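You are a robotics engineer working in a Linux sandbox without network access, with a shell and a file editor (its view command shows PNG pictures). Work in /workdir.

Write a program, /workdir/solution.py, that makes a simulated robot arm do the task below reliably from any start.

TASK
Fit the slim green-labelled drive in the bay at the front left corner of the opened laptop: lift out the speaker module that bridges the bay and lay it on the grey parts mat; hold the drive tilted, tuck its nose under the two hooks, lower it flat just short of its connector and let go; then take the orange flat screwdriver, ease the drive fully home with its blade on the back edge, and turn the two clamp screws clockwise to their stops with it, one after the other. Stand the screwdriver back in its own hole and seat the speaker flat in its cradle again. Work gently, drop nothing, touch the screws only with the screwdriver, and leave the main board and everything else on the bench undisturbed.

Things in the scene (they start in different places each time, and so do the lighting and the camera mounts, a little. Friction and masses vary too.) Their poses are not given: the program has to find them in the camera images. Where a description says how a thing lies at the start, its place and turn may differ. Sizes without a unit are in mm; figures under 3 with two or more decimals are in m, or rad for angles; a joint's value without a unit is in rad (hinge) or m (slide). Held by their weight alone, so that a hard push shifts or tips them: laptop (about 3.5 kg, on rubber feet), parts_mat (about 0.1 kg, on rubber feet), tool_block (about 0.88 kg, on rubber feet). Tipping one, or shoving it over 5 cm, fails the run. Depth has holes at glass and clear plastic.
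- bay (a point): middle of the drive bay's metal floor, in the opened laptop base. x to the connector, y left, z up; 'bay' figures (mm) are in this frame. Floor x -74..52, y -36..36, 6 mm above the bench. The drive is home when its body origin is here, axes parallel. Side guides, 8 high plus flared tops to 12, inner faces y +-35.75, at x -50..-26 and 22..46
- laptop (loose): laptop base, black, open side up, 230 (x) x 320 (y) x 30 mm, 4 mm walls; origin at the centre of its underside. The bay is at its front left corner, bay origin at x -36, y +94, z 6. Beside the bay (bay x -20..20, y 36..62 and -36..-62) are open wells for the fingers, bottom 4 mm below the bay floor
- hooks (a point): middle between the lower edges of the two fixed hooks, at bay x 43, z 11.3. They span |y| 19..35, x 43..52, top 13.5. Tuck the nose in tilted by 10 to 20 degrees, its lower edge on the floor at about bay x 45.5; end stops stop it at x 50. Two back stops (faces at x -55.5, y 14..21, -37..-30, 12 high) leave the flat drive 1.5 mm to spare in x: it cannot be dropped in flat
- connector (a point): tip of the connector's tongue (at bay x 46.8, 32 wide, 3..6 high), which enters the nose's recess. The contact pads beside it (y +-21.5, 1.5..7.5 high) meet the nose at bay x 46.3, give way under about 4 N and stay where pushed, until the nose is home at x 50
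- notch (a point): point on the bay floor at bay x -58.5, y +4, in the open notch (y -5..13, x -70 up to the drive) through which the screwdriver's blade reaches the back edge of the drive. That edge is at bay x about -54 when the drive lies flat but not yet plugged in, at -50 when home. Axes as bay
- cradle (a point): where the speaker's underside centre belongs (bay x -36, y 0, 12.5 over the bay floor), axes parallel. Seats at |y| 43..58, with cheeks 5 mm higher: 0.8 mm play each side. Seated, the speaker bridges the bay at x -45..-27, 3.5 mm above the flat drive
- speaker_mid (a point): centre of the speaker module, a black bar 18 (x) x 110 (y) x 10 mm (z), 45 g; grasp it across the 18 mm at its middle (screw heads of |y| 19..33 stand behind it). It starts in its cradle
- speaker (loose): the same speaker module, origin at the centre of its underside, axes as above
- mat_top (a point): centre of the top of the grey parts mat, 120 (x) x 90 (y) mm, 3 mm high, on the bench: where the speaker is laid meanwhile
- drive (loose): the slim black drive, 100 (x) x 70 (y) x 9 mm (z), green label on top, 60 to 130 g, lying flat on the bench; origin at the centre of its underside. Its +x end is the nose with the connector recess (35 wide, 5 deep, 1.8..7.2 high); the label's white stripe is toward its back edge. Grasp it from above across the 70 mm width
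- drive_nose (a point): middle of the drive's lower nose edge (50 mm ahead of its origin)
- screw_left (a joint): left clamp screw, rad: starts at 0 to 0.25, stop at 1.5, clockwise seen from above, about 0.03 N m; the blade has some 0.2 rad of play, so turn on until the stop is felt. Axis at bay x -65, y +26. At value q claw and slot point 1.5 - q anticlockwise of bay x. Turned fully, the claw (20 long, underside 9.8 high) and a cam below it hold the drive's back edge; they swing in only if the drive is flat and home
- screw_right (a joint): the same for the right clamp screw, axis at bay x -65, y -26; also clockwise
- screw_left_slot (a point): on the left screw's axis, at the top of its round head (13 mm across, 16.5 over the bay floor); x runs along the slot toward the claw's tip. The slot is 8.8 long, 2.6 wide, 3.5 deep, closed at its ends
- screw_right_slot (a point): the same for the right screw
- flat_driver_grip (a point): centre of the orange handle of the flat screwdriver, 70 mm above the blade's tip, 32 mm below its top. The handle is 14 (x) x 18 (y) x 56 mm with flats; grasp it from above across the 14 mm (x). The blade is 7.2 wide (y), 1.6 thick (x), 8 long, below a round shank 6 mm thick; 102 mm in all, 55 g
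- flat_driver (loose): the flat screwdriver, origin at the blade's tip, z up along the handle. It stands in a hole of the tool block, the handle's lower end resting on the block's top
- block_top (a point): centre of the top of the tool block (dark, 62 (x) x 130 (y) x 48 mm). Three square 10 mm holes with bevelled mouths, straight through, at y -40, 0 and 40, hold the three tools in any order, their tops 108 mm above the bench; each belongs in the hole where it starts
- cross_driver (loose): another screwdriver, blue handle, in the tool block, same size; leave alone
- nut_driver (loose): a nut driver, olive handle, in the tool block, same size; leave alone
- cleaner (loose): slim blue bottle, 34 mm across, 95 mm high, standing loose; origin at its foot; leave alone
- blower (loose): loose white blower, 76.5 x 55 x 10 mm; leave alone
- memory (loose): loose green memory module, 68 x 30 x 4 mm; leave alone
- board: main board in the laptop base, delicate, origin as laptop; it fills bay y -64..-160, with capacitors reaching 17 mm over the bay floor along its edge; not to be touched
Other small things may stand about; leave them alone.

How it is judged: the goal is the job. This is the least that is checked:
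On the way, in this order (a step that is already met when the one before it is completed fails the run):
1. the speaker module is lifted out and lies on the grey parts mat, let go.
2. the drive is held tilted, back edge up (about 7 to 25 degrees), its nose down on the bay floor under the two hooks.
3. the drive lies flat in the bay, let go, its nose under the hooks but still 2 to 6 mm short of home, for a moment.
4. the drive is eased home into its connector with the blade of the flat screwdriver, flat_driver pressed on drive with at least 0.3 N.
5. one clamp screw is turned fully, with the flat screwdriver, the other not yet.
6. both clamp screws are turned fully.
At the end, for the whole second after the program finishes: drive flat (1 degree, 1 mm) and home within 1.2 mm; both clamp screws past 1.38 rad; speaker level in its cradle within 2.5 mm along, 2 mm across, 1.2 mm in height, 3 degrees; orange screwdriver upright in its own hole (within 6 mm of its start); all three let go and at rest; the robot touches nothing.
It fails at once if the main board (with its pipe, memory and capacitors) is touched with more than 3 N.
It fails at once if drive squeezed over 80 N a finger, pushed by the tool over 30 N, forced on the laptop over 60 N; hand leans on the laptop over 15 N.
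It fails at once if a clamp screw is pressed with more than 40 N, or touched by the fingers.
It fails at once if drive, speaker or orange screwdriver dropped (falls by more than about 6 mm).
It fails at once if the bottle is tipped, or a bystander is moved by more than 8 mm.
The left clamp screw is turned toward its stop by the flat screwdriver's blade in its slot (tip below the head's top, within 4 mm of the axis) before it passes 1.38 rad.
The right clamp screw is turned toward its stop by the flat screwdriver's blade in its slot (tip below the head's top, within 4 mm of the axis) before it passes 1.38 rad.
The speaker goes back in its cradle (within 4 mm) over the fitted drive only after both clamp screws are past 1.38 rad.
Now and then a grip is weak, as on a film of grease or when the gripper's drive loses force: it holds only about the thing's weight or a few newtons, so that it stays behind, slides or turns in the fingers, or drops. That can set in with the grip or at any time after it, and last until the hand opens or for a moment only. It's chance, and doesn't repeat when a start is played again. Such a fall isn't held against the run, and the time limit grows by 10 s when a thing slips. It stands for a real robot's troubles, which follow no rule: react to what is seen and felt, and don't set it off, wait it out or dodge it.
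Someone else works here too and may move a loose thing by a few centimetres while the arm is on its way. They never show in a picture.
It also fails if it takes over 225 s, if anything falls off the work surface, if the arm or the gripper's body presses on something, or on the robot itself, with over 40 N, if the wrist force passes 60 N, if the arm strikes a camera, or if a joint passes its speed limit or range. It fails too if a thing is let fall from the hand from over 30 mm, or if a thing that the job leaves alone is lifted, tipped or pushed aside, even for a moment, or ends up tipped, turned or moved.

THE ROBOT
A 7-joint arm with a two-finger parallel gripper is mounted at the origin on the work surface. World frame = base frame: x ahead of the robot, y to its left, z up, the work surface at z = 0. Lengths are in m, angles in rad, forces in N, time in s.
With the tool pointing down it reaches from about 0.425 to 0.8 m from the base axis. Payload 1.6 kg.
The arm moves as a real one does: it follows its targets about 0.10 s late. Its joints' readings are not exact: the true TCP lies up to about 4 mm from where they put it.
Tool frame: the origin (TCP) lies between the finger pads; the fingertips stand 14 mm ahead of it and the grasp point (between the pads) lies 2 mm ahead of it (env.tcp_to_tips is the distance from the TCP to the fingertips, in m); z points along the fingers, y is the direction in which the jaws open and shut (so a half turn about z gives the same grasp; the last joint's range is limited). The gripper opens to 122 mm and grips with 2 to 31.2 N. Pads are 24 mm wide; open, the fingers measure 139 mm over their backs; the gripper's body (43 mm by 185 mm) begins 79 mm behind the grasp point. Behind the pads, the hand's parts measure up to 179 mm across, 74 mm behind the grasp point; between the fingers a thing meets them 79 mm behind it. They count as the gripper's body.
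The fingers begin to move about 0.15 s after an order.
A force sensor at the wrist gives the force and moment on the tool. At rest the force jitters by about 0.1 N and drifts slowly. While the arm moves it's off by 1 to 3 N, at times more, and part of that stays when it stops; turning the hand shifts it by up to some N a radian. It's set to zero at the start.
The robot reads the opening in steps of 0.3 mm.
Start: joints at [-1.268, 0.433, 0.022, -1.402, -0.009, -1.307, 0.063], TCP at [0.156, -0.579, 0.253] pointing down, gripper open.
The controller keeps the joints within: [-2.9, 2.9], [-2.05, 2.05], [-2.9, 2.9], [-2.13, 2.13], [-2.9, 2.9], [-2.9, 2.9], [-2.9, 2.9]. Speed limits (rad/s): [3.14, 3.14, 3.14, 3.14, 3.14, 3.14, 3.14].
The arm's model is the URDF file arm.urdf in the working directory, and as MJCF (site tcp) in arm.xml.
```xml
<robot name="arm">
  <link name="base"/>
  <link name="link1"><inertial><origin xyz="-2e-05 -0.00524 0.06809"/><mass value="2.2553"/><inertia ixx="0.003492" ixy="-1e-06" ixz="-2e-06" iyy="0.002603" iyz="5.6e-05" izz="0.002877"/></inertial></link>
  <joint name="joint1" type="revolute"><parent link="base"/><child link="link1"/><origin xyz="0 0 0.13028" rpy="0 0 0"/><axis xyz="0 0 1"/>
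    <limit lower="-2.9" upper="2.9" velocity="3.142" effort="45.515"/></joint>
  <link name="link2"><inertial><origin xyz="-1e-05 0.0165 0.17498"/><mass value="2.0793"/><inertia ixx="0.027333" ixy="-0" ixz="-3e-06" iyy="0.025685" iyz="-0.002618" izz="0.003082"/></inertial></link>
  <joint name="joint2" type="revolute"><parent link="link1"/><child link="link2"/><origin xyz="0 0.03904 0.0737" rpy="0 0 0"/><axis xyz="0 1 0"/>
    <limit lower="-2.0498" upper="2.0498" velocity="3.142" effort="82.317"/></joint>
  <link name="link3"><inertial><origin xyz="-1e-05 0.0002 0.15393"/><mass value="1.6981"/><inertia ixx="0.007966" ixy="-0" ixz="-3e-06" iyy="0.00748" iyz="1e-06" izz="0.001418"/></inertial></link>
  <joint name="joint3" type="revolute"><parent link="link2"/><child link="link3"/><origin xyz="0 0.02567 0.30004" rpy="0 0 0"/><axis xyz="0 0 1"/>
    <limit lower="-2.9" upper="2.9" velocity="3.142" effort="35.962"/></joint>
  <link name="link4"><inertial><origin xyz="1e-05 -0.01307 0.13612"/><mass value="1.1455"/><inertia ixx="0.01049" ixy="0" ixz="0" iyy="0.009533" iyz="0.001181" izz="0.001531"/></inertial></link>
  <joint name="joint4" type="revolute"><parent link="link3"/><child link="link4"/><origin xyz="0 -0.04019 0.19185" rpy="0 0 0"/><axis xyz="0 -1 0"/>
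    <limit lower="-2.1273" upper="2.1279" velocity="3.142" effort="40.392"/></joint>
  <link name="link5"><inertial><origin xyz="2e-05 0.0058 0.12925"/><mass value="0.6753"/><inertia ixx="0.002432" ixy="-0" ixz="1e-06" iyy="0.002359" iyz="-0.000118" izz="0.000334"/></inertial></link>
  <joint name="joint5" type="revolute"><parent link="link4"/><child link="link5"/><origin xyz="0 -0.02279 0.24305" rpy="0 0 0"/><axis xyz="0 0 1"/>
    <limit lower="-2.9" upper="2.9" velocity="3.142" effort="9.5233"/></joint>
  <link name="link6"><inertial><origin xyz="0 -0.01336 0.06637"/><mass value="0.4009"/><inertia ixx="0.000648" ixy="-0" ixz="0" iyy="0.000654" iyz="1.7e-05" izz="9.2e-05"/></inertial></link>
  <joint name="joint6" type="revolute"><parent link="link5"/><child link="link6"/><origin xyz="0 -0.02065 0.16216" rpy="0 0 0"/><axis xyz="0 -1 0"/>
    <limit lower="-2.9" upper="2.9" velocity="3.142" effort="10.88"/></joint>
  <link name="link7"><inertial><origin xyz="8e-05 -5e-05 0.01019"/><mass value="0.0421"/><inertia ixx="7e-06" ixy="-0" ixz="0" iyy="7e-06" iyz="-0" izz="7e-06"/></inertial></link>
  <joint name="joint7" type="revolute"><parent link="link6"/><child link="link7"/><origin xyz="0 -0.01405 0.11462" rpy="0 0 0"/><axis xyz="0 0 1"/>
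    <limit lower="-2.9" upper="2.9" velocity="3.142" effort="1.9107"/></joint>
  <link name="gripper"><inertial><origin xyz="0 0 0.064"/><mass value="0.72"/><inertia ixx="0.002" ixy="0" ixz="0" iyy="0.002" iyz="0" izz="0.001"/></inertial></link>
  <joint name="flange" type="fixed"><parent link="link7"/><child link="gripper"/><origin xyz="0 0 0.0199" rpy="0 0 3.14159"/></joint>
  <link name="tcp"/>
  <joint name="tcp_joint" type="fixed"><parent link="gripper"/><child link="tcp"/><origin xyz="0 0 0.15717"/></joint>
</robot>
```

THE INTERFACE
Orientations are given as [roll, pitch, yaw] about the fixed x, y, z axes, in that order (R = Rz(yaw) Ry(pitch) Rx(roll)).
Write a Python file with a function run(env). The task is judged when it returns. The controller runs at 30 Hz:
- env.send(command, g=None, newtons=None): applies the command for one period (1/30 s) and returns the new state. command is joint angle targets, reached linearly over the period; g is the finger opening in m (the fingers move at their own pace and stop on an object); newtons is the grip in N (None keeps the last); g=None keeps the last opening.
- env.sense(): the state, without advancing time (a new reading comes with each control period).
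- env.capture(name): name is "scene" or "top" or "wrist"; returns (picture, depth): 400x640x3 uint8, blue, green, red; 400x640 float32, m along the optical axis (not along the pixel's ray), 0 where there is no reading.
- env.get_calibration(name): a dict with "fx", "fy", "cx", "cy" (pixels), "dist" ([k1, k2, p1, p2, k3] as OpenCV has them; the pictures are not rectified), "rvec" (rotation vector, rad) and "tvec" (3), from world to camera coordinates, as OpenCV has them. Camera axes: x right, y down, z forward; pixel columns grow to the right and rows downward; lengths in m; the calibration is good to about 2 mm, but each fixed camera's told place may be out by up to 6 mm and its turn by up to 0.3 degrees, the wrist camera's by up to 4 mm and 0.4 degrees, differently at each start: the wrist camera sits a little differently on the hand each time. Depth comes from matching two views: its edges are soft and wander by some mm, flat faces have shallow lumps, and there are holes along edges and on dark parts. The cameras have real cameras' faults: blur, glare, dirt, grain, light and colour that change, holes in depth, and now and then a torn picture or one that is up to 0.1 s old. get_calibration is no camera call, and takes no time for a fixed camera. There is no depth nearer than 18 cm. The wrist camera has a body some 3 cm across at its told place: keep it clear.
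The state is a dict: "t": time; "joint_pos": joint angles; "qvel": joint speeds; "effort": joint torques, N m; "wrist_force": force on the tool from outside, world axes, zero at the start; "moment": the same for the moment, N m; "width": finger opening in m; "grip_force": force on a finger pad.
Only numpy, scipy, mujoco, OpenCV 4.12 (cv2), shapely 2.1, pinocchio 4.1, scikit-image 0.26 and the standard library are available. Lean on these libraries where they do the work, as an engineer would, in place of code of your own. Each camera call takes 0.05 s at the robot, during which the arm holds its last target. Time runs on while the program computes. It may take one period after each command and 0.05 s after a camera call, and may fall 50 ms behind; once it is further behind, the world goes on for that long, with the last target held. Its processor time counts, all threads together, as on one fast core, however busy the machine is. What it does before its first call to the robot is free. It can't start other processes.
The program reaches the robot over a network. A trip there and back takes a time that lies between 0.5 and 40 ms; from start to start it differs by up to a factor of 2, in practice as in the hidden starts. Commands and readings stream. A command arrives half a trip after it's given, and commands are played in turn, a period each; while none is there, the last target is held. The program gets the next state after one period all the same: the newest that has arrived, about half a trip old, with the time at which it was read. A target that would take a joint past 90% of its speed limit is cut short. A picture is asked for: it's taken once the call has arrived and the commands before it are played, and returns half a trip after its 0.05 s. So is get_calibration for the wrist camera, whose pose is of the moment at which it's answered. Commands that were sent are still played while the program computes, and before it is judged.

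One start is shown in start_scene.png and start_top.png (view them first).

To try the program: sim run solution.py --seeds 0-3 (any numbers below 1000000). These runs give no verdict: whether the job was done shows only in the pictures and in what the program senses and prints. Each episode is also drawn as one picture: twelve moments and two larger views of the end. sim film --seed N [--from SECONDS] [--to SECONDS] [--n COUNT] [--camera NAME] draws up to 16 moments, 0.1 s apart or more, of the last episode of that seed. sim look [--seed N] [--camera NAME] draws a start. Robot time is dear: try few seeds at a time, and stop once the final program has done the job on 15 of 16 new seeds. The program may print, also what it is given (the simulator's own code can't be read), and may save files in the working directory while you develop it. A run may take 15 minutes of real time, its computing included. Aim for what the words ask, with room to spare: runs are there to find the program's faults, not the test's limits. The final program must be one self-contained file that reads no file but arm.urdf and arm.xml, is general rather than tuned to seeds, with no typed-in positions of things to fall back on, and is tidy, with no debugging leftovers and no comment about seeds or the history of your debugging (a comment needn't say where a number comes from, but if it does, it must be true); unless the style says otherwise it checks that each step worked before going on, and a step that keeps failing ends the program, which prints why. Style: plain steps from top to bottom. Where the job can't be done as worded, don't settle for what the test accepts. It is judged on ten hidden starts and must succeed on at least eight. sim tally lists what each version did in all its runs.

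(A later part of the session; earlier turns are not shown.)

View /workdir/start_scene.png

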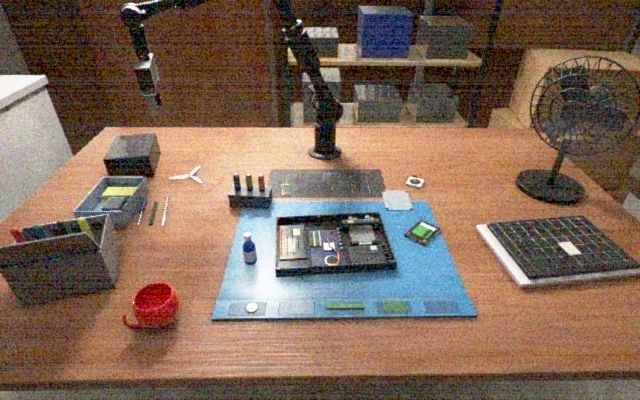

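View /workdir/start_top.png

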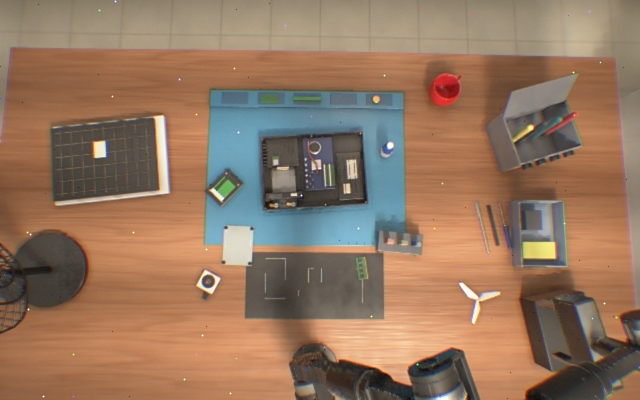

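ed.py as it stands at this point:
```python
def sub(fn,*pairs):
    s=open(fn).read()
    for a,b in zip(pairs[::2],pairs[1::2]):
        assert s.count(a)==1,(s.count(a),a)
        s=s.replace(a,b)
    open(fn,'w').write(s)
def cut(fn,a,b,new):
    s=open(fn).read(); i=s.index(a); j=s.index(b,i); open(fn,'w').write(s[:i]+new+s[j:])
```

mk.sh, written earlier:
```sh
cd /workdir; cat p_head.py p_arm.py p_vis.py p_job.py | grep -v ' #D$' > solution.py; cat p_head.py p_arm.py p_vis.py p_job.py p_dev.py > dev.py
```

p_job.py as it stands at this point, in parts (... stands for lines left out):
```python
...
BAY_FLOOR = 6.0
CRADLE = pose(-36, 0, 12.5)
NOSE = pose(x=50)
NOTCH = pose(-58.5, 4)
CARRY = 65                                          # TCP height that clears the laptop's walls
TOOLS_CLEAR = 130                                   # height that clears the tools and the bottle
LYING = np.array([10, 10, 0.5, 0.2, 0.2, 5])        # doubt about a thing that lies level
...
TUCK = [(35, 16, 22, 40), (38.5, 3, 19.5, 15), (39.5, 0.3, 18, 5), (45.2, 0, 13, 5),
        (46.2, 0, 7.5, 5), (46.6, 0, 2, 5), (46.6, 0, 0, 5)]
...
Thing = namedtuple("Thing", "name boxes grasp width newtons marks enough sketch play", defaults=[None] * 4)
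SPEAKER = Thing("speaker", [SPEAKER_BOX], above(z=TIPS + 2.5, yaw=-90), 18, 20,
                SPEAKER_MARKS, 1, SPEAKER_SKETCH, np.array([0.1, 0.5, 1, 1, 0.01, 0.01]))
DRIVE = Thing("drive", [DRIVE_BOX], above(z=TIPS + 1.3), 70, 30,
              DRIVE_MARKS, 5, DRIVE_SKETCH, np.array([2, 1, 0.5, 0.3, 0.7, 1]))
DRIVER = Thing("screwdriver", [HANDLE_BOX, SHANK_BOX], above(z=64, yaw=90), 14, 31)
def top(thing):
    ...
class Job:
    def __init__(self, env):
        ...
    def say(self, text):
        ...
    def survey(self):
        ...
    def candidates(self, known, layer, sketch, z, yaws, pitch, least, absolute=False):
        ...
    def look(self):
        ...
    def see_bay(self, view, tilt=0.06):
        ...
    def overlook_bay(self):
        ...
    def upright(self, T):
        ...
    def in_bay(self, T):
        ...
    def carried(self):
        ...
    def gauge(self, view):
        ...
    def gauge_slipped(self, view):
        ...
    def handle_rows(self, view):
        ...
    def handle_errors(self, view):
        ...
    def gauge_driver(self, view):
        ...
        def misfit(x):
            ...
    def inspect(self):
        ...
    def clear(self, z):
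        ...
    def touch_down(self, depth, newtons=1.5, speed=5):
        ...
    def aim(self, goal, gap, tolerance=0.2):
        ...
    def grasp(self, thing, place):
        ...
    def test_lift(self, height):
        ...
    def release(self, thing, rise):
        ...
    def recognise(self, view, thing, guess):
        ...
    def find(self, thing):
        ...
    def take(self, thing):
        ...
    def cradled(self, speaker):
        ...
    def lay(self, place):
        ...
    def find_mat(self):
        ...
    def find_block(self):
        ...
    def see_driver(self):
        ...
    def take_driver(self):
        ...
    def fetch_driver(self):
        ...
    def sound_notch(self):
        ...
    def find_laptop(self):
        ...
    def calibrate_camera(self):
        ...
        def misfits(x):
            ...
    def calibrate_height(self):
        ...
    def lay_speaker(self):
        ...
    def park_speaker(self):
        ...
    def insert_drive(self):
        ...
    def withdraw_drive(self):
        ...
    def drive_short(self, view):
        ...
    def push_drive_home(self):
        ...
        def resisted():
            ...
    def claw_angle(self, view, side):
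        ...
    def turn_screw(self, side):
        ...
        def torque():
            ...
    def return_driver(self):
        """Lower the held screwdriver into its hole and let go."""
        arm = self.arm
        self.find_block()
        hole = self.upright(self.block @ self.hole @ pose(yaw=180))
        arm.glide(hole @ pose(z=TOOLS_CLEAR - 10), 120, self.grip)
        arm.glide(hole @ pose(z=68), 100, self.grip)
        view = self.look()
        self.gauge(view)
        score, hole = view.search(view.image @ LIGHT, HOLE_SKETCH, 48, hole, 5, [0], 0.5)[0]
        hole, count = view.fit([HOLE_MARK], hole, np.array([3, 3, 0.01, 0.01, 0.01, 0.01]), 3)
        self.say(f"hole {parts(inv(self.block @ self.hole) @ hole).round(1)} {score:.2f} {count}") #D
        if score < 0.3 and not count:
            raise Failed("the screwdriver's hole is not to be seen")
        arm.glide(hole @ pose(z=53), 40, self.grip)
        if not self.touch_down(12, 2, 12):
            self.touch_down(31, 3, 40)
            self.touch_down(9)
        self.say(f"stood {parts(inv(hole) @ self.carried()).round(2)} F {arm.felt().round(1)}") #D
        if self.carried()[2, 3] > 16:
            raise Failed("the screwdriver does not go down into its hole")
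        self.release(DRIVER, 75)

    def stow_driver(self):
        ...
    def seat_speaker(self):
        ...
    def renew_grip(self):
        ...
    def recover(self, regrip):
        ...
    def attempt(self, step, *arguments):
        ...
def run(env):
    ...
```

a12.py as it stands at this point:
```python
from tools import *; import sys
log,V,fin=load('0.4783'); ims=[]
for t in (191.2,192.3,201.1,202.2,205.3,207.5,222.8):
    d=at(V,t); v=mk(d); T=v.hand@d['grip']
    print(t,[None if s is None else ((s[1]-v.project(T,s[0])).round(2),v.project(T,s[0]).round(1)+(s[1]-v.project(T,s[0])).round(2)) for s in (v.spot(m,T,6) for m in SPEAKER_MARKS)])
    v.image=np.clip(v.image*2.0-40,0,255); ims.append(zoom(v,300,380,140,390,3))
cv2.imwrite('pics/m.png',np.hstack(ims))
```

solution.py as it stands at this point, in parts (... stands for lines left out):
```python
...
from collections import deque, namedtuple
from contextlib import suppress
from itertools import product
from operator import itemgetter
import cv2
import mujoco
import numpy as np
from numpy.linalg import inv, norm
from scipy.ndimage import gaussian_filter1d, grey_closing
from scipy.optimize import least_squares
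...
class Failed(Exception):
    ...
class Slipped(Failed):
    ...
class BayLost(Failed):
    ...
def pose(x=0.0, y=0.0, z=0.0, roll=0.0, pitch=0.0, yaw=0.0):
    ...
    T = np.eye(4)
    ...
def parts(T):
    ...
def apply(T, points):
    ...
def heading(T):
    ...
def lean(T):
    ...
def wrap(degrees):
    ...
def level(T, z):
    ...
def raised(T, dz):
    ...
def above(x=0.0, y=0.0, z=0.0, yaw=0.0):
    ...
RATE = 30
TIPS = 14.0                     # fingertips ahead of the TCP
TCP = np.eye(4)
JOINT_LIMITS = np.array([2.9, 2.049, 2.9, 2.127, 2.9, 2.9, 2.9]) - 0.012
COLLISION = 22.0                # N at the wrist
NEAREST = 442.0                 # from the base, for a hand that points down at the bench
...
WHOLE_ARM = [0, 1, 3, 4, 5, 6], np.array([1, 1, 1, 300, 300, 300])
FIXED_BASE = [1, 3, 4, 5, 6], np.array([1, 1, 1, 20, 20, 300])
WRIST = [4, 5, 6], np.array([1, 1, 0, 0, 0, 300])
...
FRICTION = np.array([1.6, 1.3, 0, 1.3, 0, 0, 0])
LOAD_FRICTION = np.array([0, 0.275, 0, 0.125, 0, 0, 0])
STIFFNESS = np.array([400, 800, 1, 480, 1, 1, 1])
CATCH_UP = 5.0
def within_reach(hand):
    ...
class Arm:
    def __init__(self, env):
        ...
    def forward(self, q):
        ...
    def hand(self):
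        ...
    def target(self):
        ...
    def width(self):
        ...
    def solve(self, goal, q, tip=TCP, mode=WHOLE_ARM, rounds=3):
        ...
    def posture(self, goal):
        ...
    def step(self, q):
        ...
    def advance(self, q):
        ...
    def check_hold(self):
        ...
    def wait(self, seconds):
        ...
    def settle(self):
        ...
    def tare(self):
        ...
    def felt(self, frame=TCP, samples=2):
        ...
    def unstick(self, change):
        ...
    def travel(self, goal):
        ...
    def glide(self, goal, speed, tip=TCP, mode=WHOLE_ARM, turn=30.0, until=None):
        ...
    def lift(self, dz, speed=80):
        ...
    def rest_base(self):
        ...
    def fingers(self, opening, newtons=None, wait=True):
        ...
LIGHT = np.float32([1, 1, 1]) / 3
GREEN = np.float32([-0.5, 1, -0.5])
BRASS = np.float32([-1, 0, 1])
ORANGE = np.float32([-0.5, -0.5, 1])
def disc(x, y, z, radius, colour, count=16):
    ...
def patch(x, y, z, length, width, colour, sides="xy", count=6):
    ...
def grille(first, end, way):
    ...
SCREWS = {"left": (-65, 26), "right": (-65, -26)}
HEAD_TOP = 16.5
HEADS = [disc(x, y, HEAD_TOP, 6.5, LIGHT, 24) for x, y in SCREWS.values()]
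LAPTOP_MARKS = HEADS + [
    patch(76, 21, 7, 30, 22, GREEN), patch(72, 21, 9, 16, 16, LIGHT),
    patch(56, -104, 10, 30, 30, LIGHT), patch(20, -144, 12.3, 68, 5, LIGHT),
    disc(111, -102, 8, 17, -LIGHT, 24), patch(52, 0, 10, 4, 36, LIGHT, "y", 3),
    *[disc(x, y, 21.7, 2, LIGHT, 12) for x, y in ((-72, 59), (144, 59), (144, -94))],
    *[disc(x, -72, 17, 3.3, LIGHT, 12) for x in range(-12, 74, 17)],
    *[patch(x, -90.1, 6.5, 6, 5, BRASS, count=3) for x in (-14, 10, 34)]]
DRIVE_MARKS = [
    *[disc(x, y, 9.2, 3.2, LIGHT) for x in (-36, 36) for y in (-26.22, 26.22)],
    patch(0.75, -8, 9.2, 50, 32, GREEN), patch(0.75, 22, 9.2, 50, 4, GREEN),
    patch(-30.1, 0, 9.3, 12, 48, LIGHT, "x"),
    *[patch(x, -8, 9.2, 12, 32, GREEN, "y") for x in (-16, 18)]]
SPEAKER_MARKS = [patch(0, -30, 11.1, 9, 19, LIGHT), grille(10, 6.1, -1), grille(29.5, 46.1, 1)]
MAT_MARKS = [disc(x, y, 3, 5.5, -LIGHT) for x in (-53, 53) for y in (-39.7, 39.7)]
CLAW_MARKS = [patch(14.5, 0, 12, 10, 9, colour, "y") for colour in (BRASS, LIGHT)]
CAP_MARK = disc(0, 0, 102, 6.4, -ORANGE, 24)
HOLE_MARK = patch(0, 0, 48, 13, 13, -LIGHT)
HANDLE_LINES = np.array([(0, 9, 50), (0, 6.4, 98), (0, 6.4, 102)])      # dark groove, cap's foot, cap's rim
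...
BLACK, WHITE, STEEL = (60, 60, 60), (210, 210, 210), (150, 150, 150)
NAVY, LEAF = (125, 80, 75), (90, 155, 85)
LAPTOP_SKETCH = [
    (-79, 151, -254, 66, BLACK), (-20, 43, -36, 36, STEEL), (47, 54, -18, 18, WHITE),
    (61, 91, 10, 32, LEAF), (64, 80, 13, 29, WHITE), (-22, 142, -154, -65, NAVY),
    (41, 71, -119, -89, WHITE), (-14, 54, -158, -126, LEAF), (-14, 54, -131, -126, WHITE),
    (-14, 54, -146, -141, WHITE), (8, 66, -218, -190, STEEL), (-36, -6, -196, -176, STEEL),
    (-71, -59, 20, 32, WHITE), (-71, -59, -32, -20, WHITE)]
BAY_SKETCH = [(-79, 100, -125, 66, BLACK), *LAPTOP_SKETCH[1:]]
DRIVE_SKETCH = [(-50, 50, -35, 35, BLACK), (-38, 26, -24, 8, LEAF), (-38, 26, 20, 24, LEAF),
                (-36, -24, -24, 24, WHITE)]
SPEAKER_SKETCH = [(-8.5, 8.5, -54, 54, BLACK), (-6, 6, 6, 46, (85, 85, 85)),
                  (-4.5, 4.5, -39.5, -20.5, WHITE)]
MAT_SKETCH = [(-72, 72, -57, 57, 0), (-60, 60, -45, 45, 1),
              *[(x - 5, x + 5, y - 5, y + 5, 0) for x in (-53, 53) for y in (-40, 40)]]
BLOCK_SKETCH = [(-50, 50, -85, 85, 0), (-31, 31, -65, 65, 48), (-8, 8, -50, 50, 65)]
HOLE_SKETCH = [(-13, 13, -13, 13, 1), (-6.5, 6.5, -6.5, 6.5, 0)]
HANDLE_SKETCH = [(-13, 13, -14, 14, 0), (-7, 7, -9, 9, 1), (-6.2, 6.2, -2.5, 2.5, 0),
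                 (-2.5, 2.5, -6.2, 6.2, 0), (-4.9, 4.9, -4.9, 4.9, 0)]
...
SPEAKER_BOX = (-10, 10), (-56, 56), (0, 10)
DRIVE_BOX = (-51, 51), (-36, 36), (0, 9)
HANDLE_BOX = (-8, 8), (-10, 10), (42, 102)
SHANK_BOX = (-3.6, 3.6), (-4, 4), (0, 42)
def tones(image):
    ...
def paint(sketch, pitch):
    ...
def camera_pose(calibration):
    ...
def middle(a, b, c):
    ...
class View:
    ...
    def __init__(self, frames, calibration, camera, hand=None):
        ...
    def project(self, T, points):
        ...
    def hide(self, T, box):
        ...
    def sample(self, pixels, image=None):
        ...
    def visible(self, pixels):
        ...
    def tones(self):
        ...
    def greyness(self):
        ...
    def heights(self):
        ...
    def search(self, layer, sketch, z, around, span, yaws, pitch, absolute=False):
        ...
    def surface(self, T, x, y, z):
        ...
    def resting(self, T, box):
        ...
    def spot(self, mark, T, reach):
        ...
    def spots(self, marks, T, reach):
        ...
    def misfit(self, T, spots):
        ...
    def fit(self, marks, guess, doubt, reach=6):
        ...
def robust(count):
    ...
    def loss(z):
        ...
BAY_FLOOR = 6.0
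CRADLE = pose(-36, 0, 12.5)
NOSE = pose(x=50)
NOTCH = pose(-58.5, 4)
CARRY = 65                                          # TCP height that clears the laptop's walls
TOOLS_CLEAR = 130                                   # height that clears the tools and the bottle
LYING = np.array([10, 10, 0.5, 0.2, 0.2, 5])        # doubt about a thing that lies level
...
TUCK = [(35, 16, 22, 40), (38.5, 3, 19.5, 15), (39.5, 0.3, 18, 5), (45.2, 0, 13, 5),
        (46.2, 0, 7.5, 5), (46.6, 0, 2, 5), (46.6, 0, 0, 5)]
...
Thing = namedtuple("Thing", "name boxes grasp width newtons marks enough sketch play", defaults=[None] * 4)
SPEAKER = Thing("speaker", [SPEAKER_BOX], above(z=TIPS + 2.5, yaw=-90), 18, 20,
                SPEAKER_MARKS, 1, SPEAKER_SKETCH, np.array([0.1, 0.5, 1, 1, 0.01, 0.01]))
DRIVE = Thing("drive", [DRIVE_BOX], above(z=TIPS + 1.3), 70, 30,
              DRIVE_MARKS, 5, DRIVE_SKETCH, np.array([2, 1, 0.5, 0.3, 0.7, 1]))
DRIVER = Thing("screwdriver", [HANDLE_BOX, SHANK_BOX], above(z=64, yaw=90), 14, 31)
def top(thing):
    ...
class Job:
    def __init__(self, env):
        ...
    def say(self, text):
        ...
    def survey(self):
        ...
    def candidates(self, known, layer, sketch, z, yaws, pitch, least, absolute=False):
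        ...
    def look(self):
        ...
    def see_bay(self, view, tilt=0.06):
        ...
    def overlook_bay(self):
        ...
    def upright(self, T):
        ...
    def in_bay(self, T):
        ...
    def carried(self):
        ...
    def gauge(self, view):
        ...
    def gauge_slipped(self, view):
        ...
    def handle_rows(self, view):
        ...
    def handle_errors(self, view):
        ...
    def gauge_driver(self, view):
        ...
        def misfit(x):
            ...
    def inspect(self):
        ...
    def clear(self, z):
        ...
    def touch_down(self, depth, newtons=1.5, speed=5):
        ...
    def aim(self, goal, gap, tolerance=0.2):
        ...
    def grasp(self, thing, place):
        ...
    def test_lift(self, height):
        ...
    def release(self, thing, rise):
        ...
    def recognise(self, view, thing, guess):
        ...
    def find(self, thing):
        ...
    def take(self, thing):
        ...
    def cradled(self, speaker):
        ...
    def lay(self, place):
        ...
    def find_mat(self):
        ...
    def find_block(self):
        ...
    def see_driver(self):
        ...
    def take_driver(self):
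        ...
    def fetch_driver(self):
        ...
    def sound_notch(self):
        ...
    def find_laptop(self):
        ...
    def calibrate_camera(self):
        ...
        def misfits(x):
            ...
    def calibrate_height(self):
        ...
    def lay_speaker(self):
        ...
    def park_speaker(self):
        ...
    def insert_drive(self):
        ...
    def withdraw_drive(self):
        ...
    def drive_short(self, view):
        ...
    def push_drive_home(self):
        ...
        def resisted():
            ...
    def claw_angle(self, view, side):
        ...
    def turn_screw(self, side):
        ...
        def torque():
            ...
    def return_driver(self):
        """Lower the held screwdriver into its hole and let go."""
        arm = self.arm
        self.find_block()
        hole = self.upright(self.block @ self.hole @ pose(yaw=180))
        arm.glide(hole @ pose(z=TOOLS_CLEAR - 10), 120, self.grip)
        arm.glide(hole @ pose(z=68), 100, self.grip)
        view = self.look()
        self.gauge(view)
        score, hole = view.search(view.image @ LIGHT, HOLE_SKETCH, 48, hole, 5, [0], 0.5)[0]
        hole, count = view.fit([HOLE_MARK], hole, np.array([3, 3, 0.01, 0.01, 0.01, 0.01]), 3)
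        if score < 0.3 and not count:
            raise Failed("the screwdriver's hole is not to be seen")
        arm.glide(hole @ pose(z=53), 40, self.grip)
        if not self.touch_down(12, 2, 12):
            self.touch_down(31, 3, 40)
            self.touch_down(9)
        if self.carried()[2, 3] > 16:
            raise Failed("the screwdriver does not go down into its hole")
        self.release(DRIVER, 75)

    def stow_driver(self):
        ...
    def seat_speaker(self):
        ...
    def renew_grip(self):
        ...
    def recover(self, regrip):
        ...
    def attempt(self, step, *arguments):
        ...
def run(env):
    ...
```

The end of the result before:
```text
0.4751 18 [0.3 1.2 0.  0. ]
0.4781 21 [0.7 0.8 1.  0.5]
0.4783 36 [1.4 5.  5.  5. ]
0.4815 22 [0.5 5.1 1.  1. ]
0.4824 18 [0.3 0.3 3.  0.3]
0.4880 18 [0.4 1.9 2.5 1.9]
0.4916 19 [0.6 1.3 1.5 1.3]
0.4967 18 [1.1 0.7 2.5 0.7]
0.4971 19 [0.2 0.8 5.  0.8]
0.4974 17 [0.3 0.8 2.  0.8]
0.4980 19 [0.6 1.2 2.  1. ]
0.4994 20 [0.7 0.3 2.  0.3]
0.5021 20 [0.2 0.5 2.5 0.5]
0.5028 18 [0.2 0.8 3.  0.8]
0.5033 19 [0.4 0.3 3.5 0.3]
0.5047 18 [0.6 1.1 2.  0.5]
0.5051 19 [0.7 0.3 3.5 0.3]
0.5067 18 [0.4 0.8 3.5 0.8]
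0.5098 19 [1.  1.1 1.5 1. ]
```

```bash
cd /workdir; python3 - <<'E'
from ed import *
cut('p_job.py','        arm.glide(hole @ pose(z=53), 40, self.grip)\n','        self.say(f"stood','''        for offset in (0, 3, -3):
            arm.glide(hole @ pose(y=offset, z=53), 40, self.grip)
            if not self.touch_down(12, 2, 12):
                arm.glide(hole @ pose(z=39), 20, self.grip) if offset else None
                break
        self.XX
''')
cut('p_job.py','        for offset in (0, 3, -3):','        self.say(f"stood','''        for offset in (0, 2.5, -2.5):
            arm.glide(hole @ pose(y=offset, z=53), 40, self.grip)
            if not self.touch_down(12, 2, 12):
                self.touch_down(31, 3, 40)
                self.touch_down(9)
                break
            arm.lift(10, 40)
''')
E
sh mk.sh; python3 -m pyflakes solution.py; sed -n '/def return_driver/,/def stow/p' solution.py; md5sum solution.py; sim run solution.py --seeds 107-111 | tee f3.txt
```

```text
    def return_driver(self):
        """Lower the held screwdriver into its hole and let go."""
        arm = self.arm
        self.find_block()
        hole = self.upright(self.block @ self.hole @ pose(yaw=180))
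        arm.glide(hole @ pose(z=TOOLS_CLEAR - 10), 120, self.grip)
        arm.glide(hole @ pose(z=68), 100, self.grip)
        view = self.look()
        self.gauge(view)
        score, hole = view.search(view.image @ LIGHT, HOLE_SKETCH, 48, hole, 5, [0], 0.5)[0]
        hole, count = view.fit([HOLE_MARK], hole, np.array([3, 3, 0.01, 0.01, 0.01, 0.01]), 3)
        if score < 0.3 and not count:
            raise Failed("the screwdriver's hole is not to be seen")
        for offset in (0, 2.5, -2.5):
            arm.glide(hole @ pose(y=offset, z=53), 40, self.grip)
            if not self.touch_down(12, 2, 12):
                self.touch_down(31, 3, 40)
                self.touch_down(9)
                break
            arm.lift(10, 40)
        if self.carried()[2, 3] > 16:
            raise Failed("the screwdriver does not go down into its hole")
        self.release(DRIVER, 75)

    def stow_driver(self):
909f5c3baf7fd28fda4d7cc6b6784345  solution.py
seed 107: ran (154.17 s, 1.93 s of it while the program computed)
  peaks (forces smoothed over 0.04 s; joint_speed as a share of its limit): {'wrist_N': 8.25, 'joint_speed': 0.73}
  printed:
      21.9 s  park_speaker: the speaker has moved in the fingers
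     152.9 s  Done.
seed 108: ran (150.41 s, 2.01 s of it while the program computed)
  peaks (forces smoothed over 0.04 s; joint_speed as a share of its limit): {'wrist_N': 7.86, 'joint_speed': 0.74}; upsets: ['parts_mat was moved 27 mm at 4.4 s']
  printed:
     149.1 s  Done.
seed 109: ran (156.97 s, 4.01 s of it while the program computed)
  peaks (forces smoothed over 0.04 s; joint_speed as a share of its limit): {'wrist_N': 7.5, 'joint_speed': 0.68}
  printed:
      23.6 s  park_speaker: the speaker has moved in the fingers
     155.7 s  Done.
seed 110: ran (149.54 s, 1.87 s of it while the program computed)
  peaks (forces smoothed over 0.04 s; joint_speed as a share of its limit): {'wrist_N': 7.61, 'joint_speed': 0.66}
  printed:
     148.2 s  Done.
seed 111: ran (144.43 s, 2.3 s of it while the program computed)
  peaks (forces smoothed over 0.04 s; joint_speed as a share of its limit): {'wrist_N': 7.54, 'joint_speed': 0.72}
  printed:
     143.1 s  Done.
seed 107 drawn, picture: /workdir/pics/film_64_107.png
seed 108 drawn, picture: /workdir/pics/film_64_108.png
seed 109 drawn, picture: /workdir/pics/film_64_109.png
seed 110 drawn, picture: /workdir/pics/film_64_110.png
seed 111 drawn, picture: /workdir/pics/film_64_111.png
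5 run
```

```bash
cd /workdir; sim run solution.py --seeds 112-115 | tee f4.txt
```

```text
seed 112: ran (145.65 s, 2.09 s of it while the program computed)
  peaks (forces smoothed over 0.04 s; joint_speed as a share of its limit): {'wrist_N': 8.06, 'joint_speed': 0.72}
  printed:
     144.3 s  Done.
seed 113: ran (145.17 s, 1.96 s of it while the program computed)
  peaks (forces smoothed over 0.04 s; joint_speed as a share of its limit): {'wrist_N': 7.89, 'joint_speed': 0.71}
  printed:
     143.9 s  Done.
seed 114: ran (161.24 s, 2.29 s of it while the program computed)
  peaks (forces smoothed over 0.04 s; joint_speed as a share of its limit): {'wrist_N': 7.83, 'joint_speed': 0.73}
  printed:
      22.8 s  park_speaker: the speaker has moved in the fingers
      30.7 s  park_speaker: the speaker has moved in the fingers
     159.9 s  Done.
seed 115: ran (166.32 s, 3.29 s of it while the program computed)
  peaks (forces smoothed over 0.04 s; joint_speed as a share of its limit): {'wrist_N': 9.11, 'joint_speed': 0.71}
  printed:
      40.2 s  insert_drive: the drive has moved in the fingers
     149.0 s  seat_speaker: the speaker has moved in the fingers
     165.0 s  Done.
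seed 112 drawn, picture: /workdir/pics/film_68_112.png
seed 113 drawn, picture: /workdir/pics/film_68_113.png
seed 114 drawn, picture: /workdir/pics/film_68_114.png
seed 115 drawn, picture: /workdir/pics/film_68_115.png
4 run
```

```bash
cd /workdir; sim run solution.py --seeds 116-119 | tee f5.txt
```

```text
seed 116: ran (143.52 s, 2.14 s of it while the program computed)
  peaks (forces smoothed over 0.04 s; joint_speed as a share of its limit): {'wrist_N': 7.47, 'joint_speed': 0.73}
  printed:
     142.2 s  Done.
seed 117: ran (153.07 s, 2.99 s of it while the program computed)
  peaks (forces smoothed over 0.04 s; joint_speed as a share of its limit): {'wrist_N': 7.33, 'joint_speed': 0.72}; upsets: ['parts_mat was moved 29 mm at 10.0 s']
  printed:
      21.9 s  park_speaker: the speaker has moved in the fingers
     151.8 s  Done.
seed 118: ran (145.82 s, 1.82 s of it while the program computed)
  peaks (forces smoothed over 0.04 s; joint_speed as a share of its limit): {'wrist_N': 7.94, 'joint_speed': 0.66}; upsets: ['parts_mat was moved 15 mm at 4.2 s']
  printed:
     144.5 s  Done.
seed 119: ran (145.22 s, 2.55 s of it while the program computed)
  peaks (forces smoothed over 0.04 s; joint_speed as a share of its limit): {'wrist_N': 7.5, 'joint_speed': 0.69}; upsets: ['parts_mat was moved 27 mm at 10.9 s']
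  printed:
     143.9 s  Done.
seed 116 drawn, picture: /workdir/pics/film_72_116.png
seed 117 drawn, picture: /workdir/pics/film_72_117.png
seed 118 drawn, picture: /workdir/pics/film_72_118.png
seed 119 drawn, picture: /workdir/pics/film_72_119.png
4 run
```

```bash
cd /workdir; sim run solution.py --seeds 120-123 | tee f6.txt; python3 - <<'E'
import cv2,glob,numpy as np
ims=[]
for s in range(108,124):
    f=sorted(glob.glob(f'pics/film_*_{s}.png'))[-1]; im=cv2.imread(f)[675:]
    a=im[110:400,110:440]; b=cv2.resize(im[130:330,830:1130],None,fx=.8,fy=1.45,interpolation=cv2.INTER_AREA)[:290]
    b=im[100:390,900:1100]
    o=np.hstack([a,b]).copy(); cv2.putText(o,str(s),(4,20),0,.7,(0,255,255),2); ims.append(o)
cv2.imwrite('pics/m.png',np.vstack([np.hstack(ims[i:i+4]) for i in range(0,16,4)]))
E
sim tally | tail -12
```

View /workdir/pics/m.png

```text
seed 120: ran (99.76 s, 6.7 s of it while the program computed)
  peaks (forces smoothed over 0.04 s; joint_speed as a share of its limit): {'wrist_N': 5.9, 'joint_speed': 0.7}
  printed:
      22.4 s  park_speaker: the speaker has moved in the fingers
      64.4 s  insert_drive: the drive does not lie flat in the bay
      75.4 s  insert_drive: the drive is not where it was
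      86.8 s  insert_drive: the drive is not where it was
      98.5 s  insert_drive: the drive is not where it was
      98.5 s  Stopped: insert_drive keeps failing: the drive is not where it was
seed 121: ran (143.82 s, 1.88 s of it while the program computed)
  peaks (forces smoothed over 0.04 s; joint_speed as a share of its limit): {'wrist_N': 8.09, 'joint_speed': 0.71}; upsets: ['parts_mat was moved 15 mm at 4.5 s']
  printed:
     142.5 s  Done.
seed 122: ran (148.08 s, 2.19 s of it while the program computed)
  peaks (forces smoothed over 0.04 s; joint_speed as a share of its limit): {'wrist_N': 7.7, 'joint_speed': 0.69}; upsets: ['parts_mat was moved 25 mm at 4.3 s']
  printed:
     146.8 s  Done.
seed 123: ran (146.59 s, 1.93 s of it while the program computed)
  peaks (forces smoothed over 0.04 s; joint_speed as a share of its limit): {'wrist_N': 7.43, 'joint_speed': 0.72}; upsets: ['parts_mat was moved 18 mm at 3.1 s']
  printed:
     145.3 s  Done.
seed 120 drawn, picture: /workdir/pics/film_76_120.png
seed 121 drawn, picture: /workdir/pics/film_76_121.png
seed 122 drawn, picture: /workdir/pics/film_76_122.png
seed 123 drawn, picture: /workdir/pics/film_76_123.png
4 run
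version 8, dev.py: 1 runs, on seeds 1; peak wrist force 12 N, highest fall 0 mm, largest shift of a thing to be left alone 1 mm
version 9, dev.py: 2 runs, on seeds 0,11; peak wrist force 7 N, highest fall 0 mm, largest shift of a thing to be left alone 495 mm
version 10, dev.py: 2 runs, on seeds 0,11; peak wrist force 12 N, highest fall 0 mm, largest shift of a thing to be left alone 481 mm
version 11, dev.py: 2 runs, on seeds 0,2; peak wrist force 8 N, highest fall 0 mm, largest shift of a thing to be left alone 1 mm
version 12, dev.py: 4 runs, on seeds 3-6; peak wrist force 8 N, highest fall 0 mm, largest shift of a thing to be left alone 1 mm
version 13, devf.py: 2 runs, on seeds 4-5; peak wrist force 16 N, highest fall 46 mm, largest shift of a thing to be left alone 1 mm
version 14, dev.py: 6 runs, on seeds 7-10,12-13; peak wrist force 38 N, highest fall 19 mm, largest shift of a thing to be left alone 292 mm
version 15, dev.py: 4 runs, on seeds 9,14-16; peak wrist force 8 N, highest fall 0 mm, largest shift of a thing to be left alone 1 mm
version 16, devf.py: 3 runs, on seeds 14-16; peak wrist force 8 N, highest fall 0 mm, largest shift of a thing to be left alone 1 mm
version 17, solution.py: 8 runs, on seeds 100-107; peak wrist force 8 N, highest fall 0 mm, largest shift of a thing to be left alone 39 mm
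version 18, dev.py: 3 runs, on seeds 103,105,107; peak wrist force 8 N, highest fall 0 mm, largest shift of a thing to be left alone 438 mm
version 19, solution.py as it stands: 17 runs, on seeds 107-123; peak wrist force 9 N, highest fall 0 mm, largest shift of a thing to be left alone 2 mm
```

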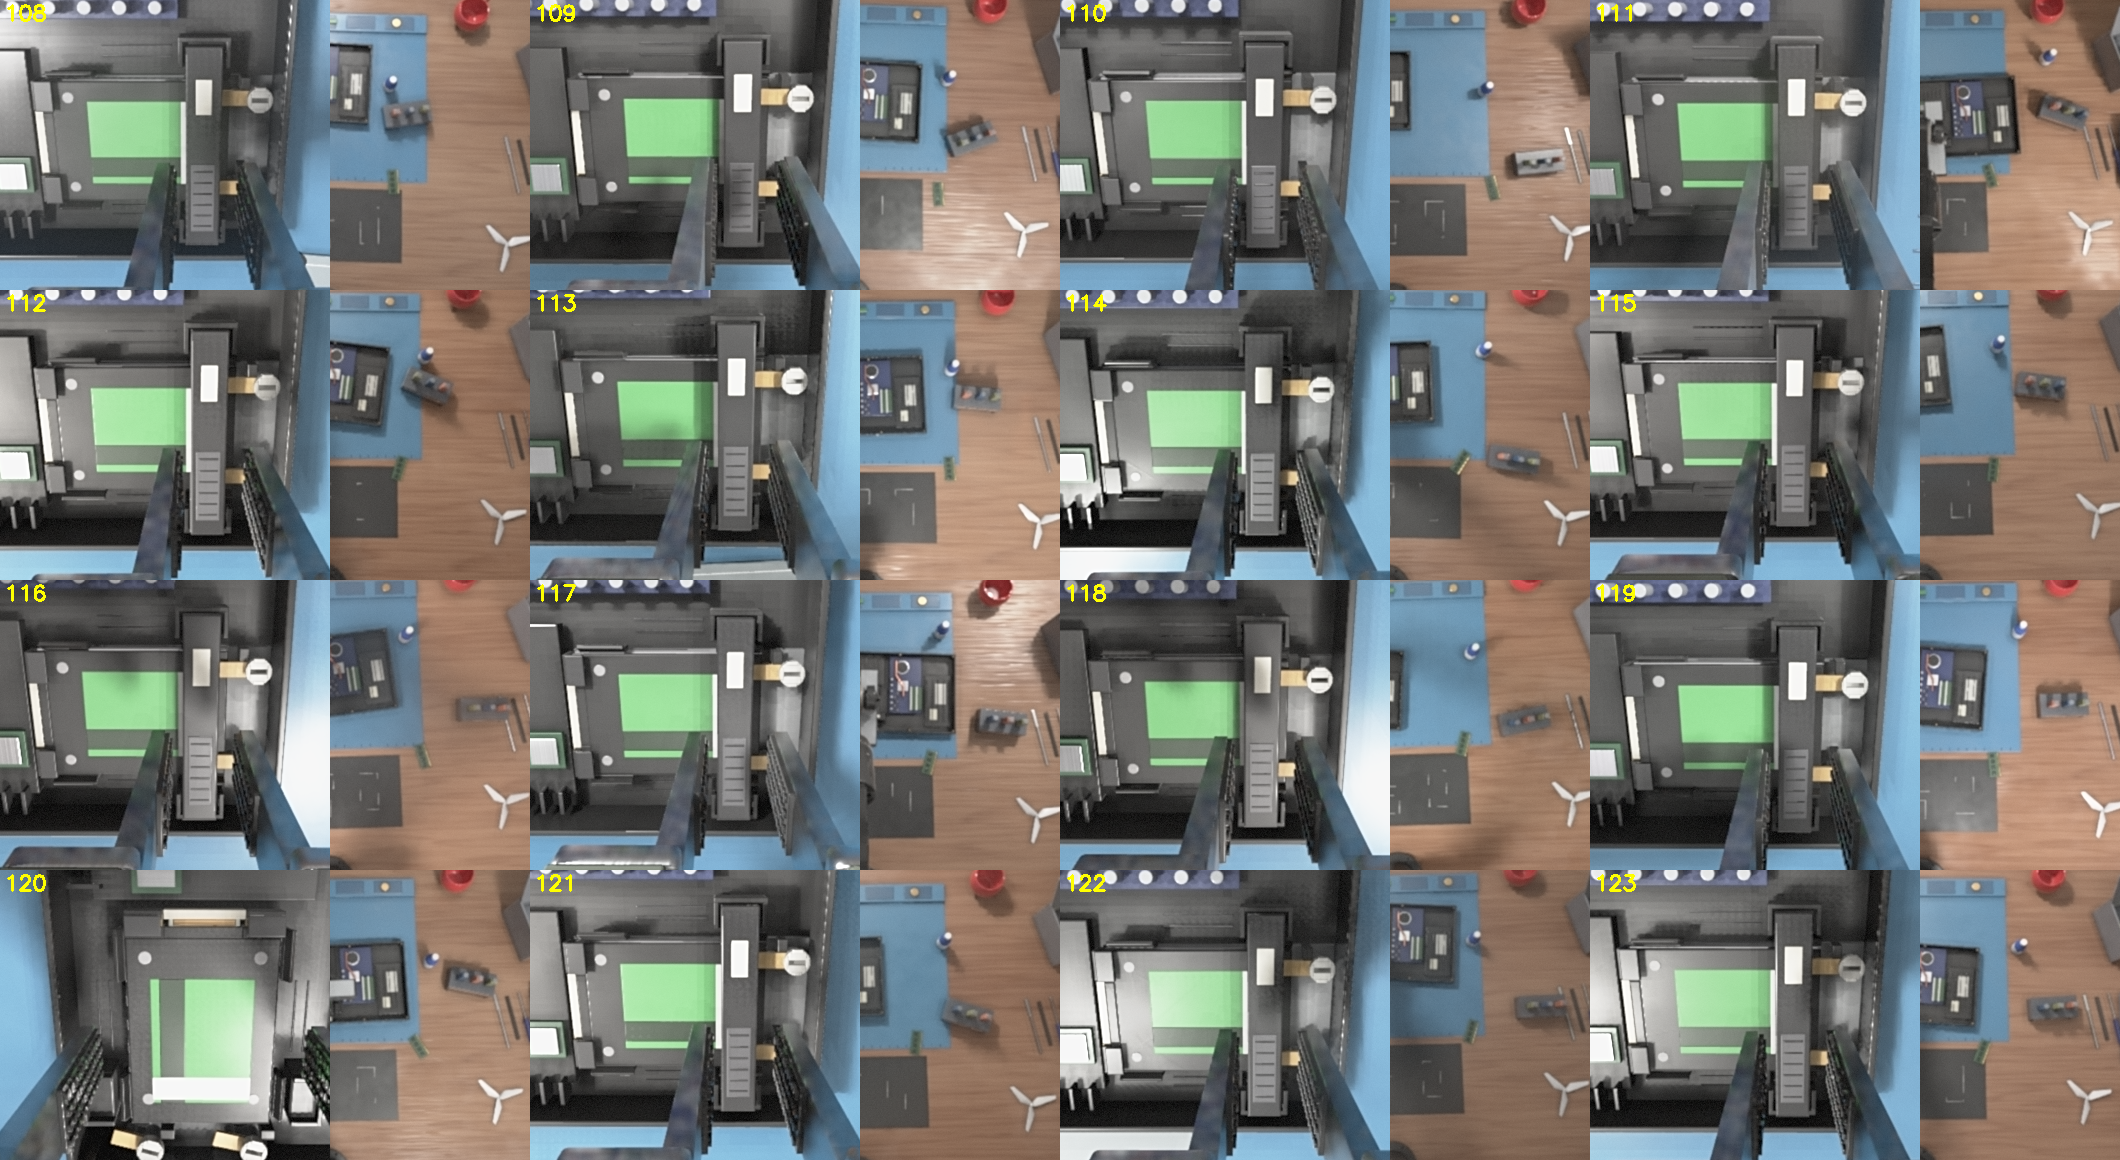

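```bash
cd /workdir; sim film --seed 120 --from 58 --to 76 --n 8 --camera wrist; md5sum solution.py; grep -nE "seed|#D|pickle|open\(" solution.py; grep -h "wrist_N" f[3-6].txt | grep -o "wrist_N': [0-9.]*" | sort -k2 -n | tail -1
```

```text
picture: /workdir/pics/part_2_120.png
909f5c3baf7fd28fda4d7cc6b6784345  solution.py
wrist_N': 9.11
```

View /workdir/pics/part_2_120.png

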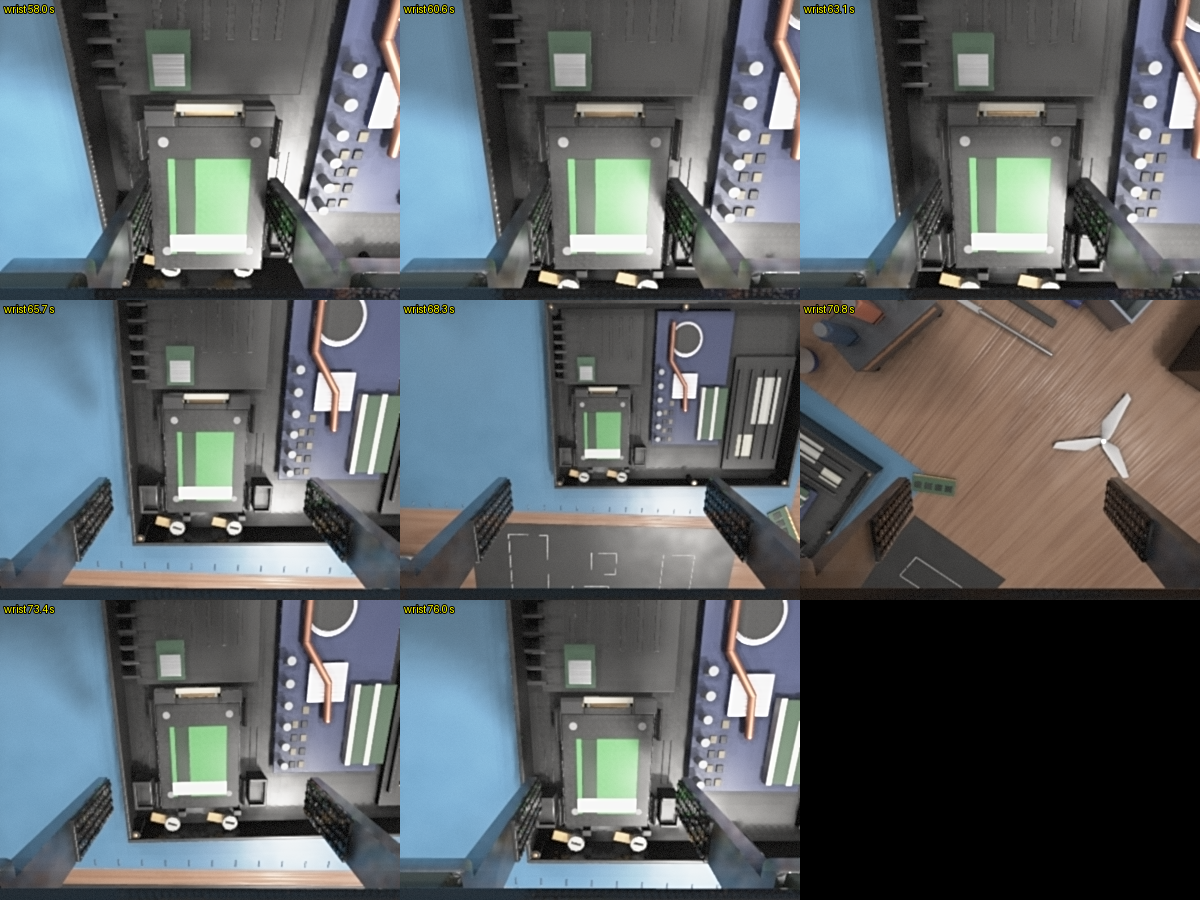

